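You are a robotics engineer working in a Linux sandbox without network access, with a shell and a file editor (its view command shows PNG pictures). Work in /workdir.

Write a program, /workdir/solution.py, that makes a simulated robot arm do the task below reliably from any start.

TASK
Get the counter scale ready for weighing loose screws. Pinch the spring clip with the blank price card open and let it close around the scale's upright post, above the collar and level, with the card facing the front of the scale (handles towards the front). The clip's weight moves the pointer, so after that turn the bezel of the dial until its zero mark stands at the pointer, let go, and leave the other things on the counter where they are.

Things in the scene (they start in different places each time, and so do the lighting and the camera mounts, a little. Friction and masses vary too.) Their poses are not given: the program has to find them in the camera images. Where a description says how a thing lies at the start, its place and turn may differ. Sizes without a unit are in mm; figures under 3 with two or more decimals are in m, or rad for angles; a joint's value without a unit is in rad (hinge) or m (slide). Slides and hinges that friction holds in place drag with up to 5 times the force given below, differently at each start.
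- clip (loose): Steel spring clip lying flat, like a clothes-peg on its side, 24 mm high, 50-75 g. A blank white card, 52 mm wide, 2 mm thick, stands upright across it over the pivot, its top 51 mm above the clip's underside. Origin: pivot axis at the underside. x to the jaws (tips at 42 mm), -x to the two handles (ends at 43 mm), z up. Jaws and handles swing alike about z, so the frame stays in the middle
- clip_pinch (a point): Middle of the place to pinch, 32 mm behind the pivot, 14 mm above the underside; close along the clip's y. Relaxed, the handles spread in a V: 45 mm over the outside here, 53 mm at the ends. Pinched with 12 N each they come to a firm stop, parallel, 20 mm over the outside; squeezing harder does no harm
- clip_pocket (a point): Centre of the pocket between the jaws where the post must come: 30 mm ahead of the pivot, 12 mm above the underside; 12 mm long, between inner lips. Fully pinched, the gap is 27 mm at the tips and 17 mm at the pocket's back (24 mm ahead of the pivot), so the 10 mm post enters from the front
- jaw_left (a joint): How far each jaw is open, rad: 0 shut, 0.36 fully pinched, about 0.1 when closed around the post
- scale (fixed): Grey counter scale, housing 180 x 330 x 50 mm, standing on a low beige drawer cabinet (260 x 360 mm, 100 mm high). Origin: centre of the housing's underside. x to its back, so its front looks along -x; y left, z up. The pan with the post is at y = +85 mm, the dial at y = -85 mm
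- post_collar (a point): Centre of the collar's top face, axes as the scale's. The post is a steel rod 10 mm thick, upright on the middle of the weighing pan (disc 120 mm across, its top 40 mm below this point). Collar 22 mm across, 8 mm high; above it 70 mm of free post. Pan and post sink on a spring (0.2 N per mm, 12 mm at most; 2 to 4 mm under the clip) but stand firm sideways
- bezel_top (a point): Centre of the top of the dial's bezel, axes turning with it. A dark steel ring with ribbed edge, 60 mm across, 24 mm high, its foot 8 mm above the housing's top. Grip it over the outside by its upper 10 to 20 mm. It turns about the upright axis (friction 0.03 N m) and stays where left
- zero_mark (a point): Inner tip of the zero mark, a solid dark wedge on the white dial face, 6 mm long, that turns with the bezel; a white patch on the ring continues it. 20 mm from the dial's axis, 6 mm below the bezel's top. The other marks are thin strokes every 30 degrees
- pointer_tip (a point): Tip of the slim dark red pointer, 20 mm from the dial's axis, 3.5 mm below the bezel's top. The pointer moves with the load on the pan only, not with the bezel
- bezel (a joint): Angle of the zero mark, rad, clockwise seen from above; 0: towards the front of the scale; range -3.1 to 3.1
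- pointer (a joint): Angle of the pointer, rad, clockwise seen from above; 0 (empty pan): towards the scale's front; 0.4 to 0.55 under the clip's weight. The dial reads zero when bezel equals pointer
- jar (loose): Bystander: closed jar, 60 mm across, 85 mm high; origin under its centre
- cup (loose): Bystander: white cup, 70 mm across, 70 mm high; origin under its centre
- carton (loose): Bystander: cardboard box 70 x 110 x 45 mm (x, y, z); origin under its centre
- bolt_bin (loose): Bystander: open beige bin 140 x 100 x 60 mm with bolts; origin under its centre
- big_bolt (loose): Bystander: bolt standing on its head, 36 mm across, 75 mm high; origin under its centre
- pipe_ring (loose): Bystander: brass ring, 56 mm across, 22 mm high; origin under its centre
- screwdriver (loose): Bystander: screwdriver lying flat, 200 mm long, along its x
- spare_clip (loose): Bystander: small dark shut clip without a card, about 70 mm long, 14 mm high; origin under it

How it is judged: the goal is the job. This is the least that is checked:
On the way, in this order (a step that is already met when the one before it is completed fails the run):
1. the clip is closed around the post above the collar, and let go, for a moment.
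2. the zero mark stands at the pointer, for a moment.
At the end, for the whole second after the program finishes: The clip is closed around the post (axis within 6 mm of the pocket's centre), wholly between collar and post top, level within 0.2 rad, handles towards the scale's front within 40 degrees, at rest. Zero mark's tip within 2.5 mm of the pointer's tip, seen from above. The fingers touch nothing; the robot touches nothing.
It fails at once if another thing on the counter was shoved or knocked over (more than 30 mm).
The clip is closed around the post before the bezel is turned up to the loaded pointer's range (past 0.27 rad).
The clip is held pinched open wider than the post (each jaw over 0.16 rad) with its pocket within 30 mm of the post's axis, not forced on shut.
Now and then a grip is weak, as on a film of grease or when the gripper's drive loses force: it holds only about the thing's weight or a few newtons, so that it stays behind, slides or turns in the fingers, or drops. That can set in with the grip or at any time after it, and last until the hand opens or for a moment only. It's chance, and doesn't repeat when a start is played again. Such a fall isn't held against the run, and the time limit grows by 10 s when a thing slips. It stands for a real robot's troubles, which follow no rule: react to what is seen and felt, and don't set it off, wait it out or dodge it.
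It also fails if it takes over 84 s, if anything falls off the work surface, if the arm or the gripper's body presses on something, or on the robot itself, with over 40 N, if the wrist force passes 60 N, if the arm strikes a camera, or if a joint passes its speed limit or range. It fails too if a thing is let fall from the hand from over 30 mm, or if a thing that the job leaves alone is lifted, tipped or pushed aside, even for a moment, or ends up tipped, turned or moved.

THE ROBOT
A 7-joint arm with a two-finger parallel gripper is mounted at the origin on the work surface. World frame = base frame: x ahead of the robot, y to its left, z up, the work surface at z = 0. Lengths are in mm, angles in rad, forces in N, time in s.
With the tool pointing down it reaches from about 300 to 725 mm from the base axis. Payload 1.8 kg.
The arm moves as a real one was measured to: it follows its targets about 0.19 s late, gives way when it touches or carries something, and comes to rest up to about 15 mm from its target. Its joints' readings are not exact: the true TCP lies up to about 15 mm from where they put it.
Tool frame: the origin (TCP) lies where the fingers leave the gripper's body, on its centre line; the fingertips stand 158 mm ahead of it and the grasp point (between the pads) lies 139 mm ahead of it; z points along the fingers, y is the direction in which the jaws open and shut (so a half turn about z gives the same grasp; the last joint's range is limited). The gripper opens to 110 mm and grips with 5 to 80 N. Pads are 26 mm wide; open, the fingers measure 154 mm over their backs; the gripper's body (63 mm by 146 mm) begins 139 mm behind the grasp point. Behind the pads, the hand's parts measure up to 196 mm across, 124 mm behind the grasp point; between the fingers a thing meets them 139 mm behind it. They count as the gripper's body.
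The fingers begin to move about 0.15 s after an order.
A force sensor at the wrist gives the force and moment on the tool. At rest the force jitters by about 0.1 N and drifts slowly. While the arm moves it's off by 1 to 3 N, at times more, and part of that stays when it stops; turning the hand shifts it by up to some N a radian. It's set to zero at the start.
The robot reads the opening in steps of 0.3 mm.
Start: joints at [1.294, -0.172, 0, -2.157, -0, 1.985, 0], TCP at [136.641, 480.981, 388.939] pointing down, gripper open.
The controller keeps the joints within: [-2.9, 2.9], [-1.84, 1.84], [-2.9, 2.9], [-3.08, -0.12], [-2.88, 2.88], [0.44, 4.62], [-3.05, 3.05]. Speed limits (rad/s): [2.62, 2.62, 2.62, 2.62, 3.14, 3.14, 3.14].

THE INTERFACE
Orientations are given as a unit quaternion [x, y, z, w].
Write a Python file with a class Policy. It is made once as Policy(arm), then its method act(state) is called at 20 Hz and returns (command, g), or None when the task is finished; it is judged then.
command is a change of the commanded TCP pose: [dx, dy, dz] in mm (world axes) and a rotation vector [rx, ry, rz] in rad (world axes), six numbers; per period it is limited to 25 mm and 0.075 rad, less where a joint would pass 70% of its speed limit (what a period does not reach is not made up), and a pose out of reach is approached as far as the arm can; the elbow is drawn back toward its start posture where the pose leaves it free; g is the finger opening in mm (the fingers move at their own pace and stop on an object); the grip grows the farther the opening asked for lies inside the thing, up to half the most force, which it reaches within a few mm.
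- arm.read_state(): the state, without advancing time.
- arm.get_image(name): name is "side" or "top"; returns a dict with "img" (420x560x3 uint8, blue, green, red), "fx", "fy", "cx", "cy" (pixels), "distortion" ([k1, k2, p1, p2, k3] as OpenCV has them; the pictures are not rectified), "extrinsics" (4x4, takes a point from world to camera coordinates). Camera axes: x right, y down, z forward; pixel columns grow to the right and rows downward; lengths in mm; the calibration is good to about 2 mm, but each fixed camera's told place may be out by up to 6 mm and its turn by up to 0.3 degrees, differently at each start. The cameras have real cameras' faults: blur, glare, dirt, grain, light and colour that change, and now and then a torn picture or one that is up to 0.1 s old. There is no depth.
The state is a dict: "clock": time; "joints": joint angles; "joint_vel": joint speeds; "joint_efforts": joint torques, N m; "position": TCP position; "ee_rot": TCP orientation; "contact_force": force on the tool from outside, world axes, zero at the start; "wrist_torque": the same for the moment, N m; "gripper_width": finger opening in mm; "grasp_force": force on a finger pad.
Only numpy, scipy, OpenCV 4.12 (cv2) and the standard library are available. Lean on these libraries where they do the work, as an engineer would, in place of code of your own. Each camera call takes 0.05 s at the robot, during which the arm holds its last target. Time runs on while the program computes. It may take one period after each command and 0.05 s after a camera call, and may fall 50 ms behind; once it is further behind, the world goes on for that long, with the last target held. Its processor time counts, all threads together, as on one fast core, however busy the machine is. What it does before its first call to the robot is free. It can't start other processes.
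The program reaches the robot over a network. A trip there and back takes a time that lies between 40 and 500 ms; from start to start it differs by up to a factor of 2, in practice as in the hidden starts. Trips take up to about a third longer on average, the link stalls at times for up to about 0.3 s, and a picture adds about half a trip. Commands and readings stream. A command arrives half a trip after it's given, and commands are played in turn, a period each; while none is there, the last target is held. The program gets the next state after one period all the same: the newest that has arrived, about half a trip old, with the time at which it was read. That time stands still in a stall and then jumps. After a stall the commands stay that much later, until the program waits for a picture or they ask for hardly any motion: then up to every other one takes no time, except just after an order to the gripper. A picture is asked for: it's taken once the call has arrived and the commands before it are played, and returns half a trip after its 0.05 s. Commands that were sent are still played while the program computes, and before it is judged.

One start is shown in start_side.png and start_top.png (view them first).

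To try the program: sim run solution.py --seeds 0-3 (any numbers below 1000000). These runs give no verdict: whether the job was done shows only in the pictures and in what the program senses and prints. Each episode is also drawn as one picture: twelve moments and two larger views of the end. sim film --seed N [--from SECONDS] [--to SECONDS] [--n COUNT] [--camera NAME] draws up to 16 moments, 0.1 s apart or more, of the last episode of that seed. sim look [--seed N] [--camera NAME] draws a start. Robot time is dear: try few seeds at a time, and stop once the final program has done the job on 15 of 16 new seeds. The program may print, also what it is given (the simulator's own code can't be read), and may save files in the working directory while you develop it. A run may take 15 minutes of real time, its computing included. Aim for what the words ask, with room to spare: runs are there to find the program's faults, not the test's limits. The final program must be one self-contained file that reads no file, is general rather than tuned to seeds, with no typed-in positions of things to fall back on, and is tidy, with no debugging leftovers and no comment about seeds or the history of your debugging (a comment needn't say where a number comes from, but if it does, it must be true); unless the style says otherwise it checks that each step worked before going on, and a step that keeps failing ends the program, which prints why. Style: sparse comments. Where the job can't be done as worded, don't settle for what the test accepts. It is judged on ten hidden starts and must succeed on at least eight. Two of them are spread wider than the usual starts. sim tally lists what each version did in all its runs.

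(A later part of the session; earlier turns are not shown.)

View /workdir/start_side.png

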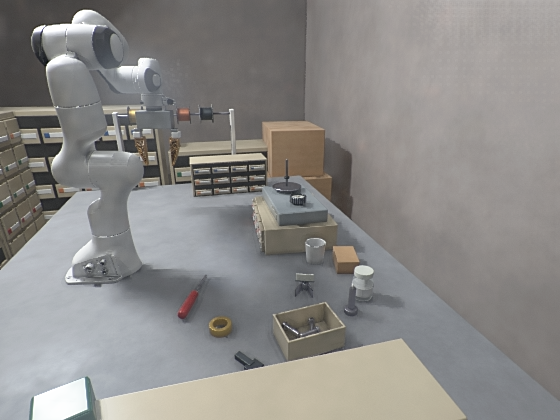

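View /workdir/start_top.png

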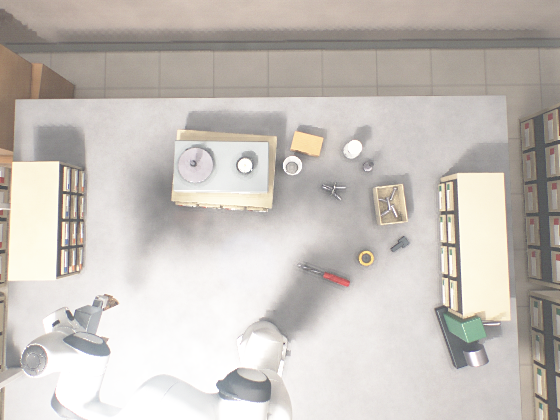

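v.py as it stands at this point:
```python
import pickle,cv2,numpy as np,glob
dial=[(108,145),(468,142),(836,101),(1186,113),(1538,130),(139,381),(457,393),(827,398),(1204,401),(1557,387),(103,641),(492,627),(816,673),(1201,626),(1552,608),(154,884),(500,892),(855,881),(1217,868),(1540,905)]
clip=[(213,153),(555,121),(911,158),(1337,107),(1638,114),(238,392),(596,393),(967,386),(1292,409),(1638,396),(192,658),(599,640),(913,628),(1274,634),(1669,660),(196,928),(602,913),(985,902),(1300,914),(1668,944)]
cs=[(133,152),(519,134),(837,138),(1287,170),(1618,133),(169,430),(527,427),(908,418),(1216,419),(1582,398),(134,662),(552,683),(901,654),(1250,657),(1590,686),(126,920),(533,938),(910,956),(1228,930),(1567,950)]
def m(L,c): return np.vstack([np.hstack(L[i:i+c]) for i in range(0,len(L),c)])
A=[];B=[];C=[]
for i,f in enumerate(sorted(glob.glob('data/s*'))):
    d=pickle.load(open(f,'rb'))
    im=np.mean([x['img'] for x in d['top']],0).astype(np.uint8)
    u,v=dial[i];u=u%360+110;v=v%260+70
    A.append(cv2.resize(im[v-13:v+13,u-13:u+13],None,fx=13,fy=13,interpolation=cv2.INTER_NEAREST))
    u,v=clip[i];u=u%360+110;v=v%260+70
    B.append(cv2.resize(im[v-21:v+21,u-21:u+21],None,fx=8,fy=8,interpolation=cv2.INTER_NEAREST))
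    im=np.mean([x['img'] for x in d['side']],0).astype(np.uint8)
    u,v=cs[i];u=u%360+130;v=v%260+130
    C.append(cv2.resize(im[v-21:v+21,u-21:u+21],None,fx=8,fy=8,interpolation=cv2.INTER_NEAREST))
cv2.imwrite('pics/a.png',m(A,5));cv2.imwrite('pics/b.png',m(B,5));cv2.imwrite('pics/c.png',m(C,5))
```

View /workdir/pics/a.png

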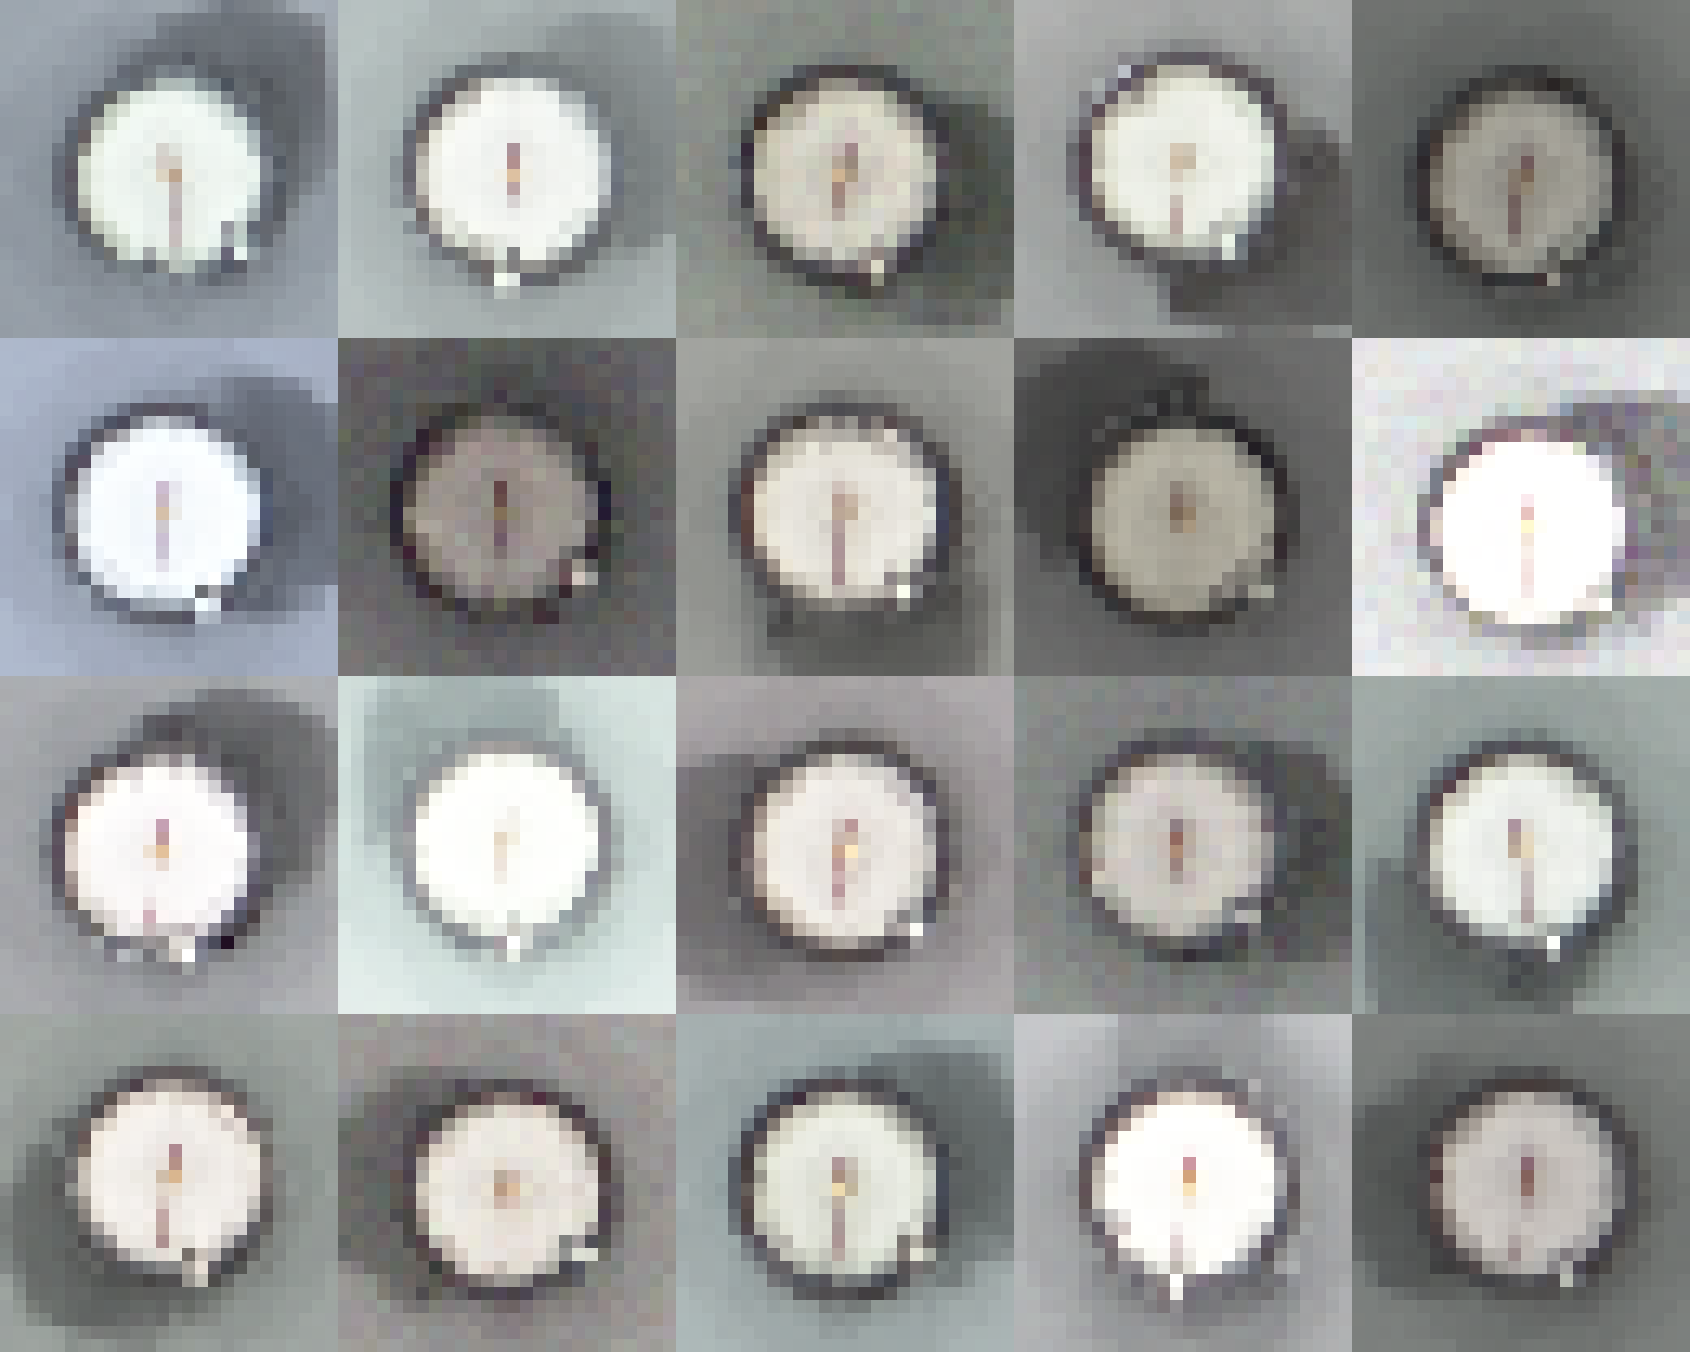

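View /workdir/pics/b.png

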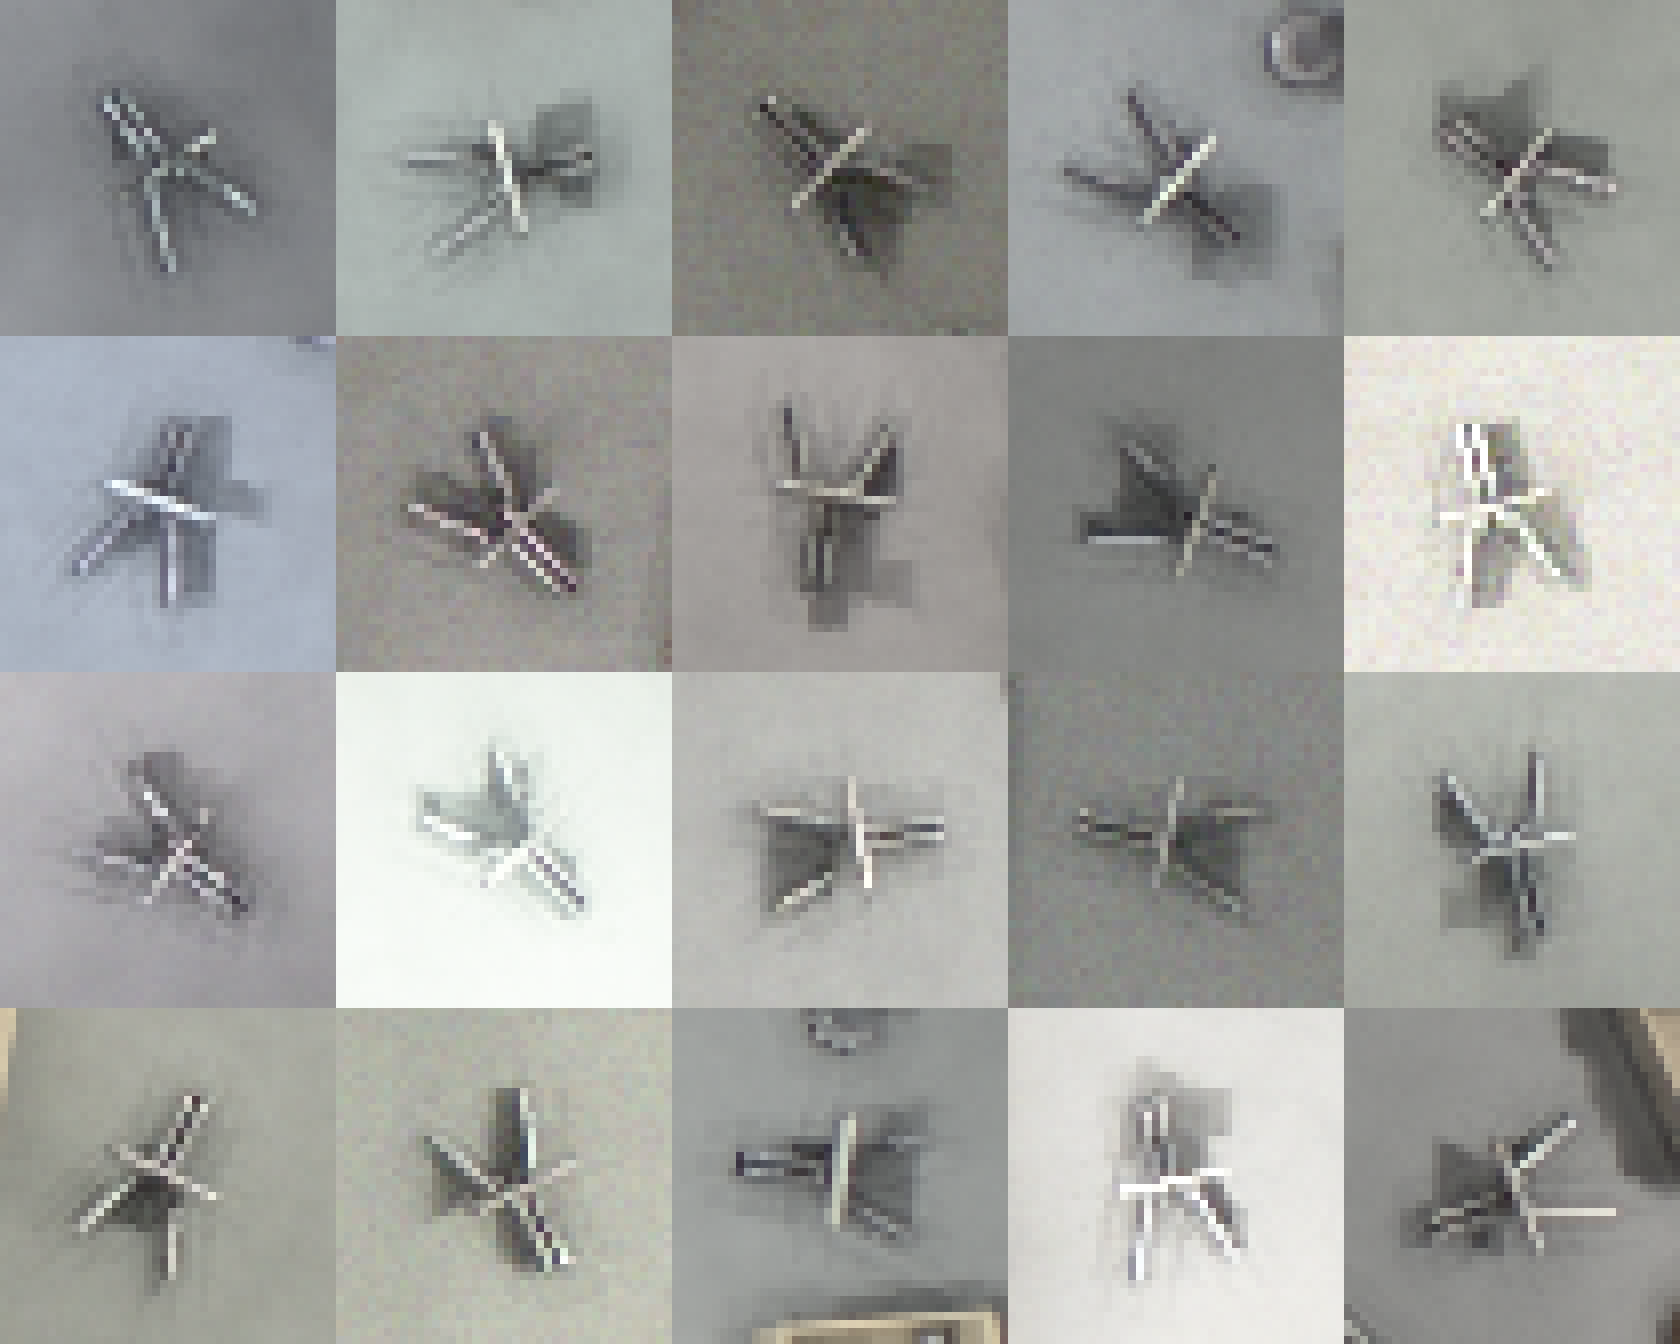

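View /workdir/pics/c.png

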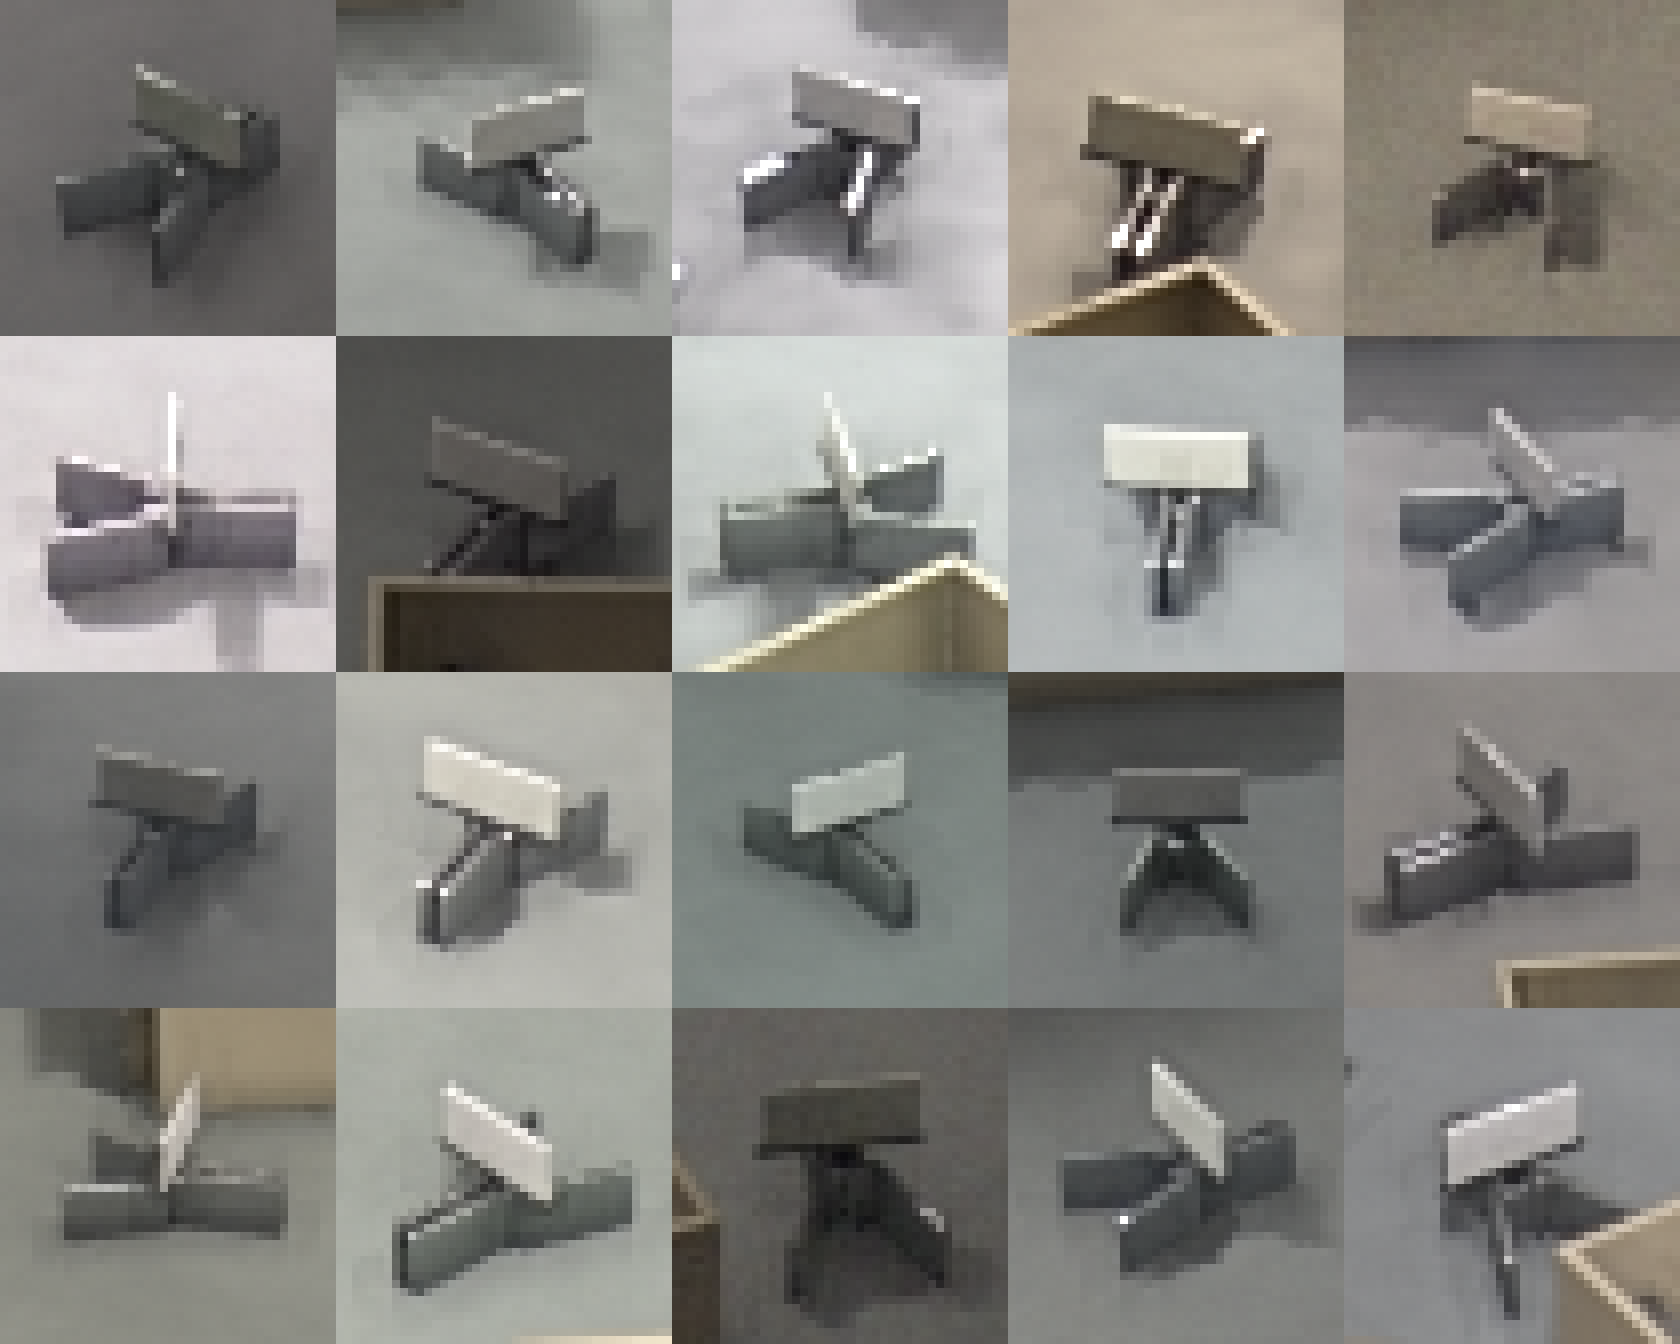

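```bash
cd /workdir; mkdir -p exp; cat > exp1.py <<'E'
import numpy as np, pickle, os
from scipy.spatial.transform import Rotation as R
def down(psi,tilt=0): return R.from_euler('z',psi)*R.from_euler('y',-tilt)*R.from_euler('x',np.pi)
class Policy:
    def __init__(s, arm):
        s.arm=arm; s.gen=None; s.log=[]; s.shots=[]; s.g=110
    def act(s, st):
        s.st=st
        if s.gen is None:
            s.p=st['position'].copy(); s.r=R.from_quat(st['ee_rot']); s.gen=s.run()
        try: p,r=next(s.gen)
        except StopIteration:
            pickle.dump((s.log,s.shots),open(f'exp/e1_{len(os.listdir("exp"))}.pkl','wb')); return None
        c=np.r_[p-s.p,(r*s.r.inv()).as_rotvec()]; s.p,s.r=p,r
        s.log.append((st,p,r.as_quat(),s.g))
        return c,s.g
    def go(s,tip,r,hold=20):
        p0,r0=s.p+s.r.apply([0,0,158]),s.r; tip=np.array(tip,float)
        w=(r*r0.inv()).as_rotvec()
        n=int(max(np.linalg.norm(tip-p0)/11,np.linalg.norm(w)/0.035,10))
        for i in range(1,n+1):
            u=i/n; u=u*u*(3-2*u); rr=R.from_rotvec(w*u)*r0
            yield p0+(tip-p0)*u-rr.apply([0,0,158]), rr
        for i in range(hold): yield s.p,s.r
        st=s.st
        print(round(st['clock'],2),'err',(st['position']-s.p).round(1),(R.from_quat(st['ee_rot'])*s.r.inv()).as_rotvec().round(3),'F',st['contact_force'].round(1),st['joints'].round(2))
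    def shot(s):
        s.shots.append(dict(top=s.arm.get_image('top'),side=s.arm.get_image('side'),st=s.arm.read_state()))
    def run(s):
        s.shot()
        yield from s.go([400,330,330],down(0.5),0)
        yield from s.go([430,240,300],down(0)); s.shot()
        yield from s.go([430,240,230],down(0)); s.shot()
        s.g=20
        yield from s.go([430,240,230],down(0)); s.shot()
        yield from s.go([430,240,230],down(0,0.6)); s.shot()
        s.g=80
        yield from s.go([430,240,230],down(0,0.6)); s.shot()
        yield from s.go([430,0,260],down(0),0)
        yield from s.go([500,-230,120],down(0)); s.shot()
        yield from s.go([500,-230,120],down(0,0.6)); s.shot()
        yield from s.go([500,-230,120],down(1.57)); s.shot()
        for k in range(4):
            yield from s.go([500+2*k+2,-230,120],down(1.57),6)
        for k in range(4):
            yield from s.go([508-2*k-2,-230,120],down(1.57),6)
E
sim run exp1.py --seeds 0
```

```text
seed 0: ran (29.5 s)
  peaks (forces smoothed over 0.04 s; joint_speed as a share of its limit): {'wrist_N': 1.99, 'joint_speed': 0.67}
  printed:
    1.82 err [-38.   13.8 -16.2] [ 0.026 -0.001  0.128] F [ 1.8 -1.   0.6] [ 0.99 -0.21 -0.21 -1.99 -0.03  1.8   0.16]
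    3.53 err [ 3.3  1.  -1.6] [-0.008  0.021  0.009] F [ 1.9 -1.7 -0.3] [ 0.71 -0.2  -0.19 -2.   -0.03  1.79  0.53]
    5.46 err [ 1.4 -1.3 -3.5] [-0.02   0.012  0.004] F [ 1.6 -2.2 -0.1] [ 0.63 -0.18 -0.11 -2.17 -0.03  1.97  0.53]
    7.36 err [ 1.6 -1.7 -3.1] [-0.025  0.009  0.001] F [ 1.8 -1.9 -0.2] [ 0.59 -0.18 -0.07 -2.17 -0.03  1.97  0.53]
    9.61 err [ 1.1  1.1 -2.6] [-0.01   0.028  0.003] F [ 1.6 -2.   1.4] [ 0.44 -0.59  0.22 -2.75 -0.43  2.59  0.98]
    11.52 err [ 1.2  1.  -2.6] [-0.011  0.026  0.002] F [ 1.5 -1.9  1.3] [ 0.44 -0.59  0.23 -2.75 -0.43  2.59  0.98]
    12.96 err [-27.2  40.9  -8.2] [-0.006 -0.147 -0.02 ] F [ 2.2 -3.4  2. ] [ 0.45 -0.59 -0.3  -2.49 -0.22  2.06  0.3 ]
    15.21 err [-3.7  1.6 -3. ] [-0.004  0.013 -0.008] F [ 1.6 -2.2 -0.1] [-0.05  0.09 -0.38 -2.16  0.03  2.23 -0.44]
    17.43 err [ 5.1 -0.3 -3.7] [0.013 0.028 0.   ] F [ 1.6 -2.3  1. ] [ 0.02 -0.16 -0.47 -2.65  0.97  2.92 -1.37]
    21.22 err [ 0.   3.7 -1.7] [-0.002 -0.013 -0.019] F [-0.4  0.1  0.2] [-0.28  0.08 -0.15 -2.17  0.02  2.26 -1.99]
    22.5 err [-0.4  3.7 -1.5] [-0.002 -0.014 -0.016] F [-0.6  0.4  0.1] [-0.31  0.08 -0.11 -2.16  0.02  2.26 -1.99]
    23.3 err [-0.9  3.7 -1.4] [-0.002 -0.014 -0.014] F [-0.7  0.3  0.3] [-0.34  0.09 -0.09 -2.16  0.01  2.26 -1.99]
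    24.06 err [-1.2  3.6 -1.4] [-0.002 -0.014 -0.012] F [-0.8  0.2 -0.2] [-0.35  0.09 -0.07 -2.15  0.01  2.26 -1.99]
    24.89 err [-1.3  3.5 -1.4] [-0.002 -0.014 -0.01 ] F [-0.7  0.3 -0.1] [-0.37  0.1  -0.05 -2.15  0.01  2.25 -1.99]
    25.69 err [ 1.3  2.9 -1.6] [-0.001 -0.013 -0.009] F [-0.9  0.2  0.3] [-0.38  0.1  -0.04 -2.14  0.01  2.25 -1.99]
    26.5 err [ 2.8  2.2 -1.7] [-0.001 -0.012 -0.01 ] F [-0.8  0.2  0.3] [-0.39  0.1  -0.04 -2.14  0.01  2.25 -1.99]
    27.3 err [ 4.3  1.5 -1.8] [-0.001 -0.011 -0.011] F [-0.5  0.1 -0.1] [-0.39  0.1  -0.03 -2.14  0.01  2.25 -1.99]
    28.1 err [ 5.7  0.6 -1.9] [-0.001 -0.01  -0.012] F [-0.6  0.2  0.2] [-0.4   0.1  -0.03 -2.14  0.01  2.25 -1.99]
seed 0 drawn, picture: /workdir/pics/film_21_0.png
1 run
```

```bash
cd /workdir; cat > v2.py <<'E'
import pickle,cv2,numpy as np,sys
from scipy.spatial.transform import Rotation as R
log,sh=pickle.load(open(sys.argv[1],'rb'))
def proj(c,P):
    E=c['extrinsics'];K=np.array([[c['fx'],0,c['cx']],[0,c['fy'],c['cy']],[0,0,1]])
    return cv2.projectPoints(np.array(P,float).reshape(-1,3),cv2.Rodrigues(E[:3,:3])[0],E[:3,3],K,c['distortion'])[0][:,0]
for n in ('top','side'):
    L=[]
    for s in sh:
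        st=s['st'];r=R.from_quat(st['ee_rot']);w=st['gripper_width']/2
        P=st['position']+r.apply([[0,0,90],[0,0,0],[0,w,158],[0,-w,158]])
        uv=proj(s[n],P);u,v=uv[0].astype(int);h=55
        im=cv2.copyMakeBorder(s[n]['img'],h,h,h,h,0)[v:v+2*h,u:u+2*h]
        im=cv2.resize(im,None,fx=5,fy=5,interpolation=cv2.INTER_CUBIC)
        for q in uv[1:]: cv2.circle(im,tuple(((q-[u-h,v-h]+.5)*5).astype(int)),3,(0,255,0),-1)
        L.append(im)
    while len(L)%3:L.append(L[0]*0)
    cv2.imwrite(f'pics/{n}.png',np.vstack([np.hstack(L[i:i+3]) for i in range(0,len(L),3)]))
E
python3 v2.py exp/e1_0.pkl
```

View /workdir/pics/top.png

View /workdir/pics/side.png

View /workdir/pics/film_21_0.png

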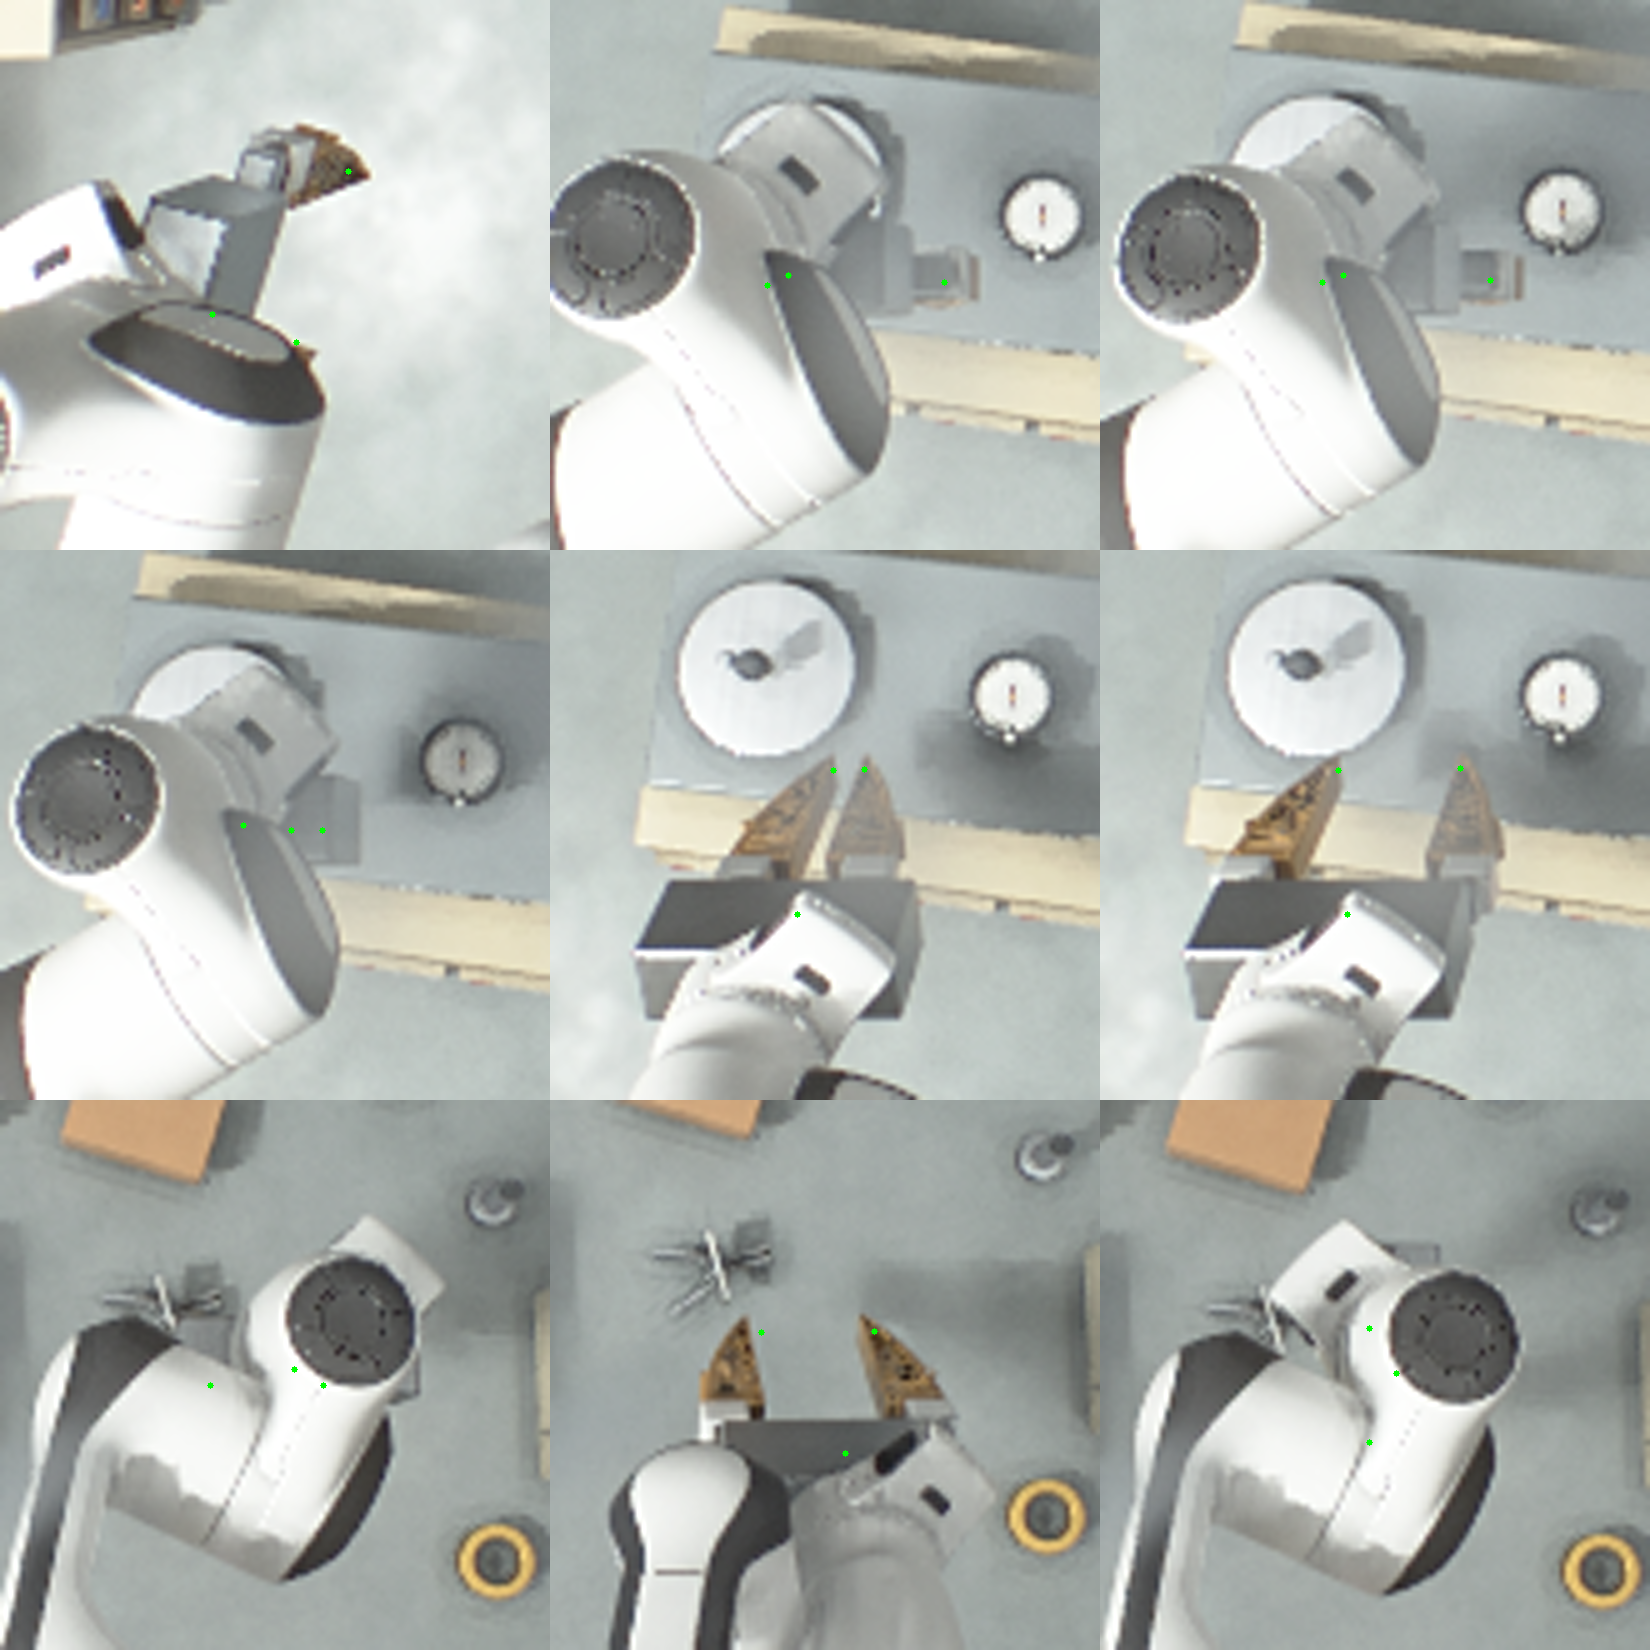

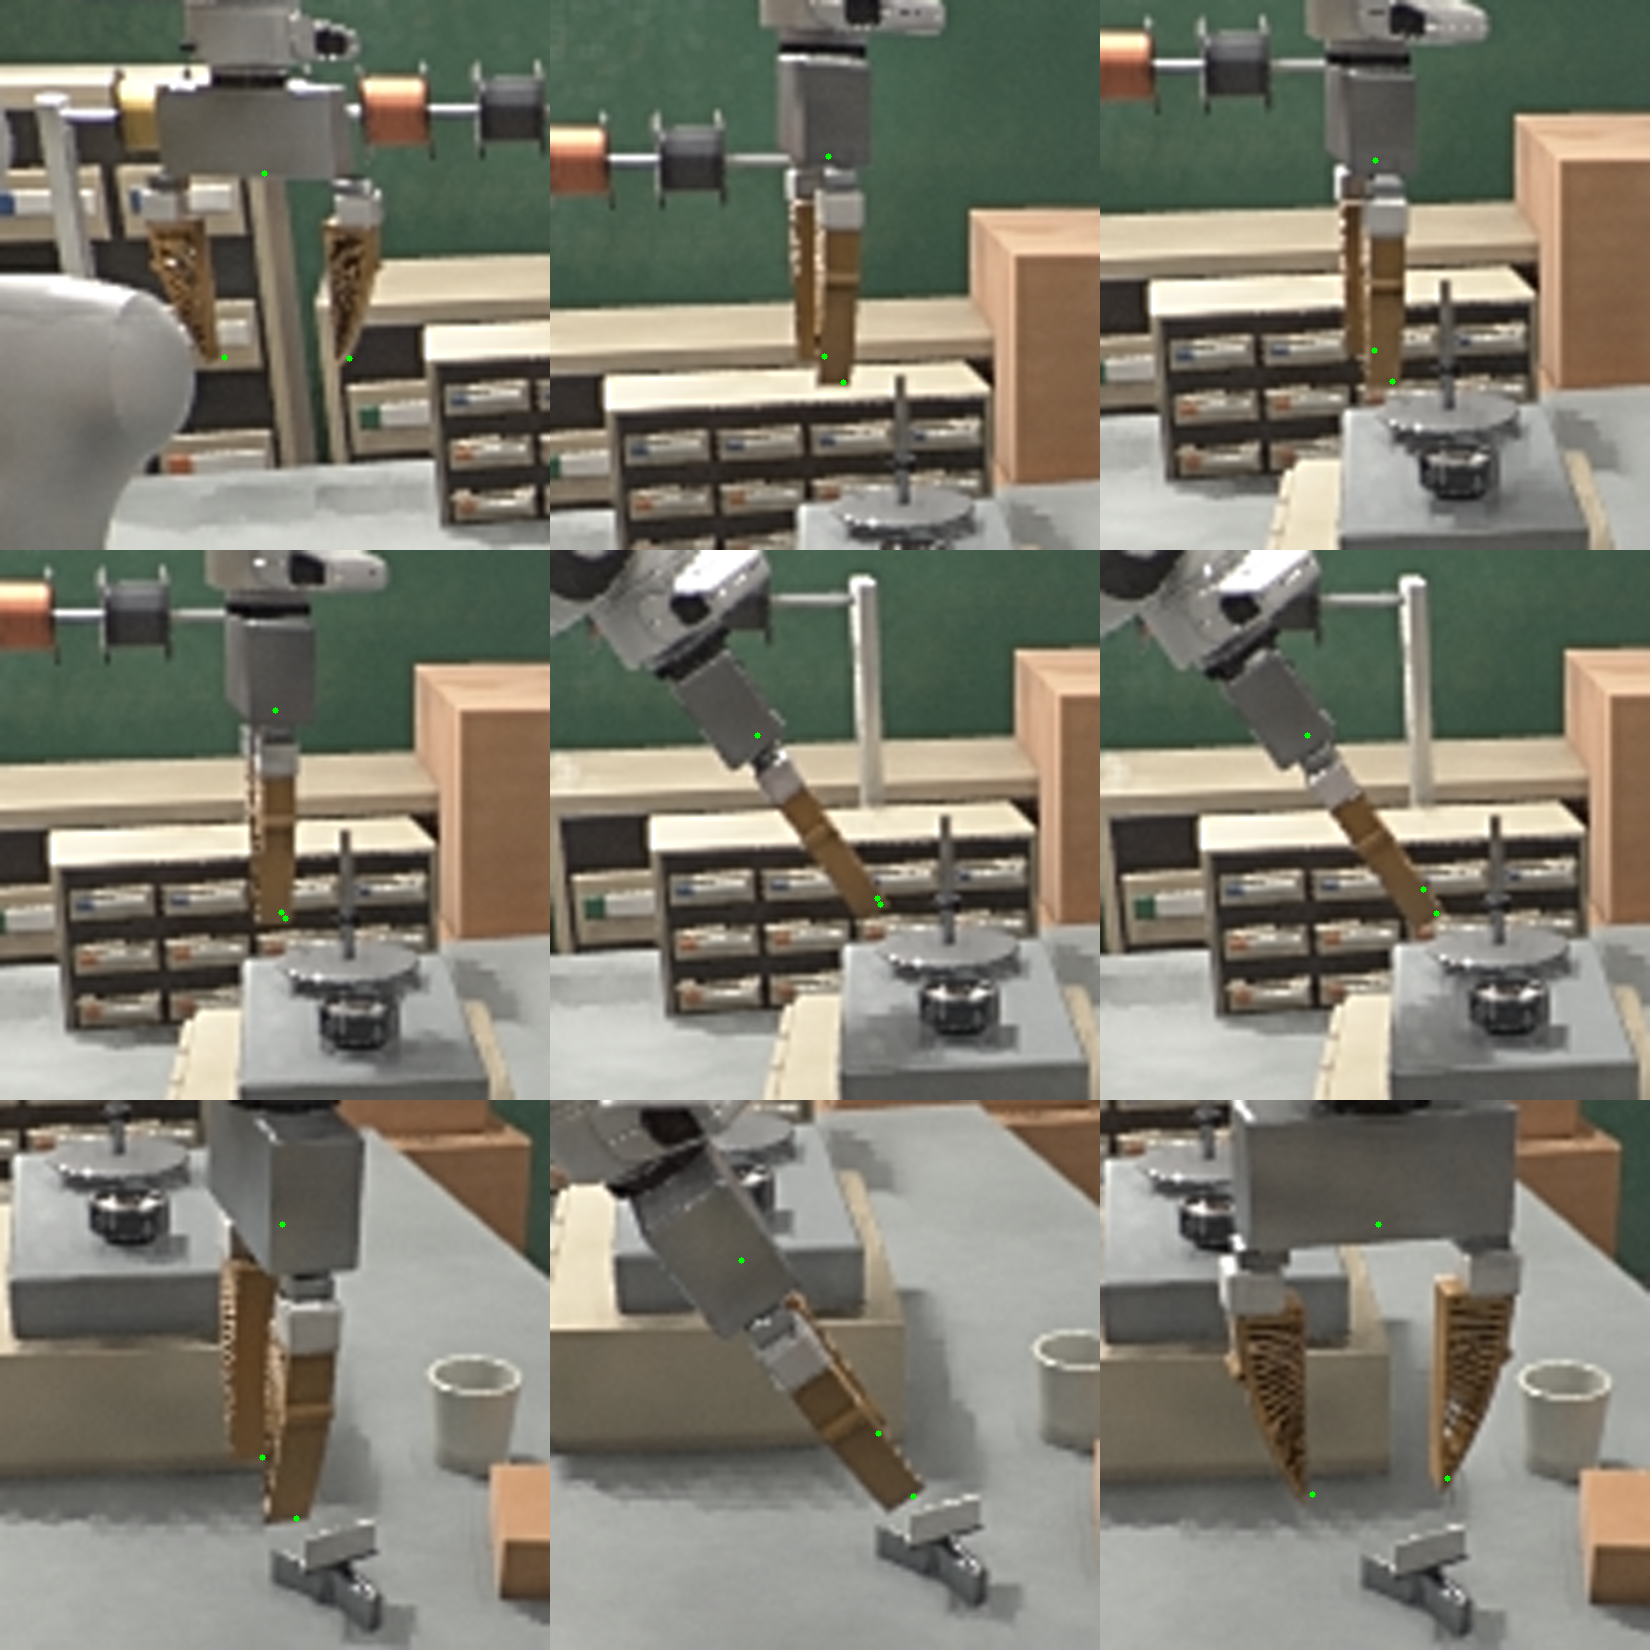

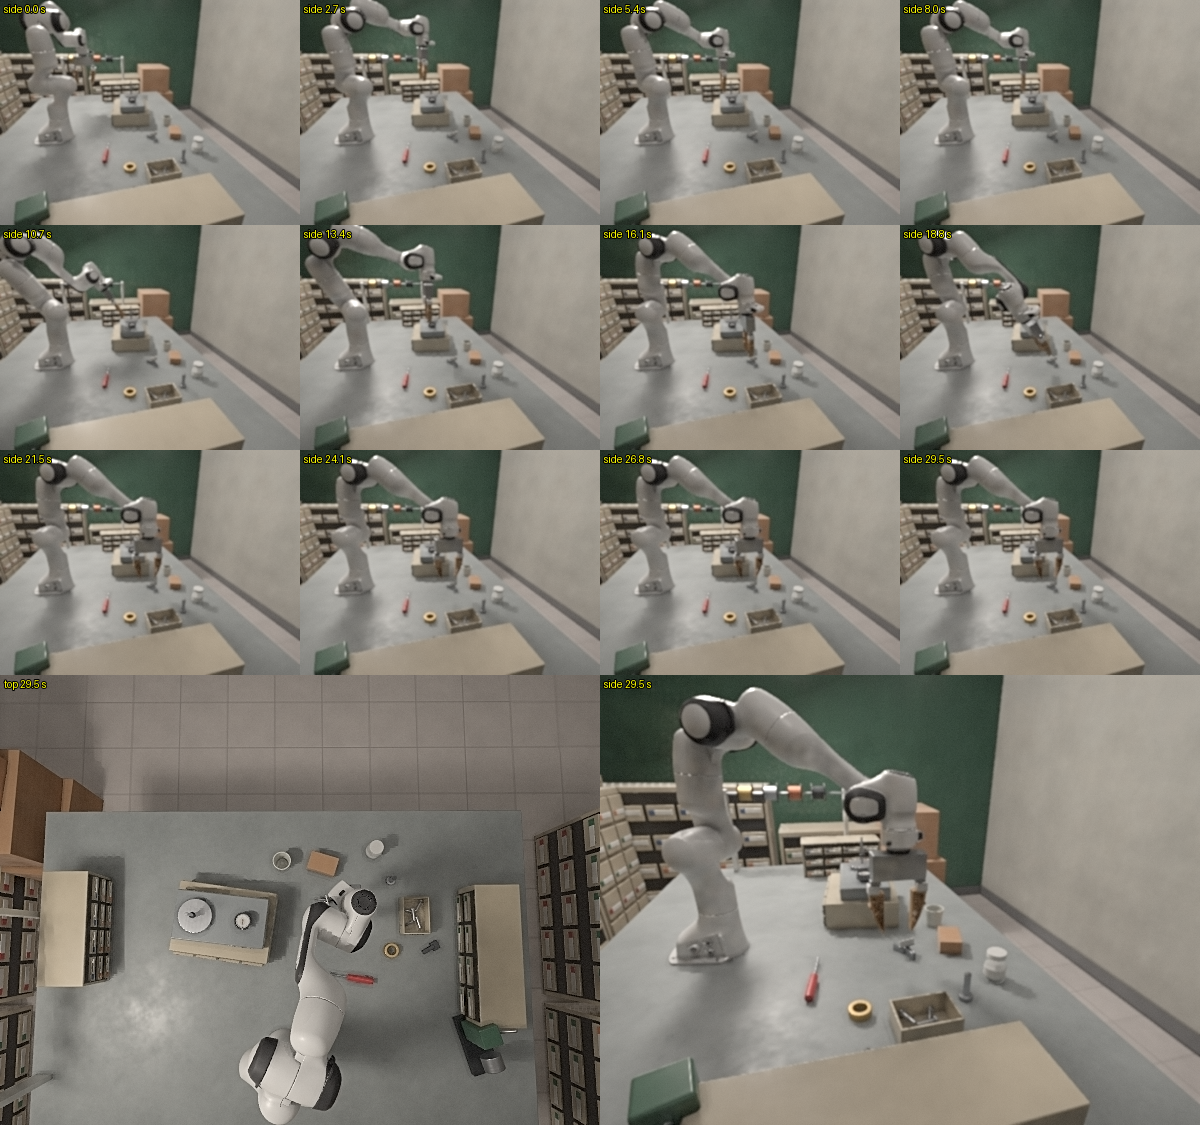

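```bash
cd /workdir; python3 - <<'E'
s=open('exp1.py').read()
s=s[:s.index('    def run(s):')]+'''    def run(s):
        s.shot(); s.g=80
        for tip,psi,t in [([400,260,260],0,.6),([480,250,300],0,0),([480,80,260],0,0),([420,-50,260],0,.6),([450,-250,140],0,.6),([550,-250,140],0,0),([450,-200,140],1.57,0),([450,-200,140],-1.57,0),([380,-430,260],-1.57,0),([380,-430,260],-.2,0),([380,-430,260],0.6,0),([380,-430,260],1.4,0),([480,-200,160],-.4,.7),([560,100,300],0.2,.7)]:
            yield from s.go(tip,down(psi,t),10); s.shot()
'''
open('exp1.py','w').write(s)
E
sim run exp1.py --seeds 7; python3 v2.py exp/e1_1.pkl
cat > v3.py <<'E'
import pickle,cv2,numpy as np
from scipy.spatial.transform import Rotation as R
log,sh=pickle.load(open('exp/e1_1.pkl','rb'))
L=[]
for i,ax in ((9,1),(12,1),(10,0)):
    s=sh[i];c=s['side'];st=s['st'];r=R.from_quat(st['ee_rot']);print(st['gripper_width'])
    a,z=np.meshgrid(np.arange(-100,100,1/3),np.arange(-90,180,1/3))
    P=np.zeros(a.shape+(3,));P[...,ax]=a;P[...,2]=z
    cam=-c['extrinsics'][:3,:3].T@c['extrinsics'][:3,3]; lc=r.inv().apply(cam-st['position']);print(lc)
    P[...,1-ax]=np.sign(lc[1-ax])*(13 if ax else 60)
    W=st['position']+r.apply(P.reshape(-1,3));E=c['extrinsics'];K=np.array([[c['fx'],0,c['cx']],[0,c['fy'],c['cy']],[0,0,1]])
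    uv=cv2.projectPoints(W,cv2.Rodrigues(E[:3,:3])[0],E[:3,3],K,c['distortion'])[0].reshape(a.shape+(2,)).astype(np.float32)
    im=cv2.remap(c['img'],uv,None,cv2.INTER_CUBIC)
    im[::60,::4]=(0,255,0);im[::4,::60]=(0,255,0);L.append(im)
cv2.imwrite('pics/a.png',np.hstack(L))
E
python3 v3.py
```

View /workdir/pics/a.png

```text
seed 7: ran (36.86 s)
  peaks (forces smoothed over 0.04 s; joint_speed as a share of its limit): {'wrist_N': 4.56, 'joint_speed': 0.6}
  printed:
    2.82 err [ 1.8  0.9 -2.4] [-0.014  0.031  0.005] F [-0.3 -0.8  0.2] [ 0.64 -0.65  0.14 -2.71 -0.48  2.42  1.06]
    4.62 err [ 0.6 -2.2 -8.6] [-0.013 -0.017 -0.015] F [-0.1 -0.6 -0.5] [ 0.65 -0.08 -0.16 -1.9  -0.03  1.83  0.51]
    6.24 err [ 3.4  0.2 -1.6] [ 0.002  0.024 -0.017] F [-0.6 -0.4  0.1] [ 0.42 -0.21 -0.24 -2.11 -0.05  1.89  0.22]
    7.95 err [-0.9 -1.2 -1.2] [ 0.013  0.026 -0.017] F [-1.1 -0.8  0.2] [ 0.08 -1.07 -0.29 -2.97 -0.29  2.48  0.06]
    9.86 err [-4.   2.9 -2.5] [ 0.011  0.014 -0.005] F [-0.4 -0.5  0.4] [ 0.27 -0.56 -1.06 -2.82 -0.29  2.95 -0.54]
    11.37 err [-9.   9.5 24.5] [ 0.012 -0.076  0.008] F [ 1.3  1.  -0.1] [ 0.36  0.18 -0.82 -1.99  0.21  2.17 -0.57]
    14.92 err [ 4.5  0.2 -3.3] [ 0.015  0.019 -0.022] F [ 0.2 -0.   0.2] [-0.15 -0.08 -0.26 -2.3  -0.02  2.2  -1.95]
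    20.28 err [ 2.5 -3.2 -3. ] [-0.003  0.025  0.019] F [-1.  -0.9  0.1] [-0.44 -0.08  0.02 -2.3  -0.01  2.2   1.14]
    22.38 err [-2.9  1.  -4.3] [-0.02   0.007 -0.013] F [-1.3 -1.2  0.2] [-0.68  0.03 -0.17 -1.87 -0.01  1.9   0.74]
    25.23 err [-1.5  1.6 -3.9] [-0.017  0.006 -0.016] F [-0.4 -1.2  0.1] [-0.78  0.03 -0.06 -1.86 -0.01  1.9  -0.62]
    27.21 err [-1.4  1.6 -3.9] [-0.017  0.005 -0.017] F [ 0.2 -0.7  0. ] [-0.81  0.03 -0.03 -1.86 -0.01  1.9  -1.42]
    29.17 err [-1.5  1.8 -4. ] [-0.016  0.005 -0.017] F [-0.1  0.1 -0.1] [-0.83  0.03 -0.01 -1.86 -0.01  1.9  -2.22]
    32.78 err [ 1.  -0.2 -1.2] [0.007 0.008 0.014] F [-1.2 -1.4  0.3] [-0.25 -0.33  0.12 -2.85  1.14  3.28 -0.92]
    35.14 err [-3.2 -2.5 -3.5] [-0.011 -0.004  0.001] F [-0.3 -1.2  0.3] [-0.26 -0.59  0.46 -2.66  0.65  2.77 -0.5 ]
seed 7 drawn, picture: /workdir/pics/film_22_7.png
1 run
79.968
[ 662.53156439  115.91133542 -155.06116007]
79.968
[-672.43742866    1.17946552 -157.45073427]
79.968
[  20.56356651  672.14670182 -156.30573655]
```

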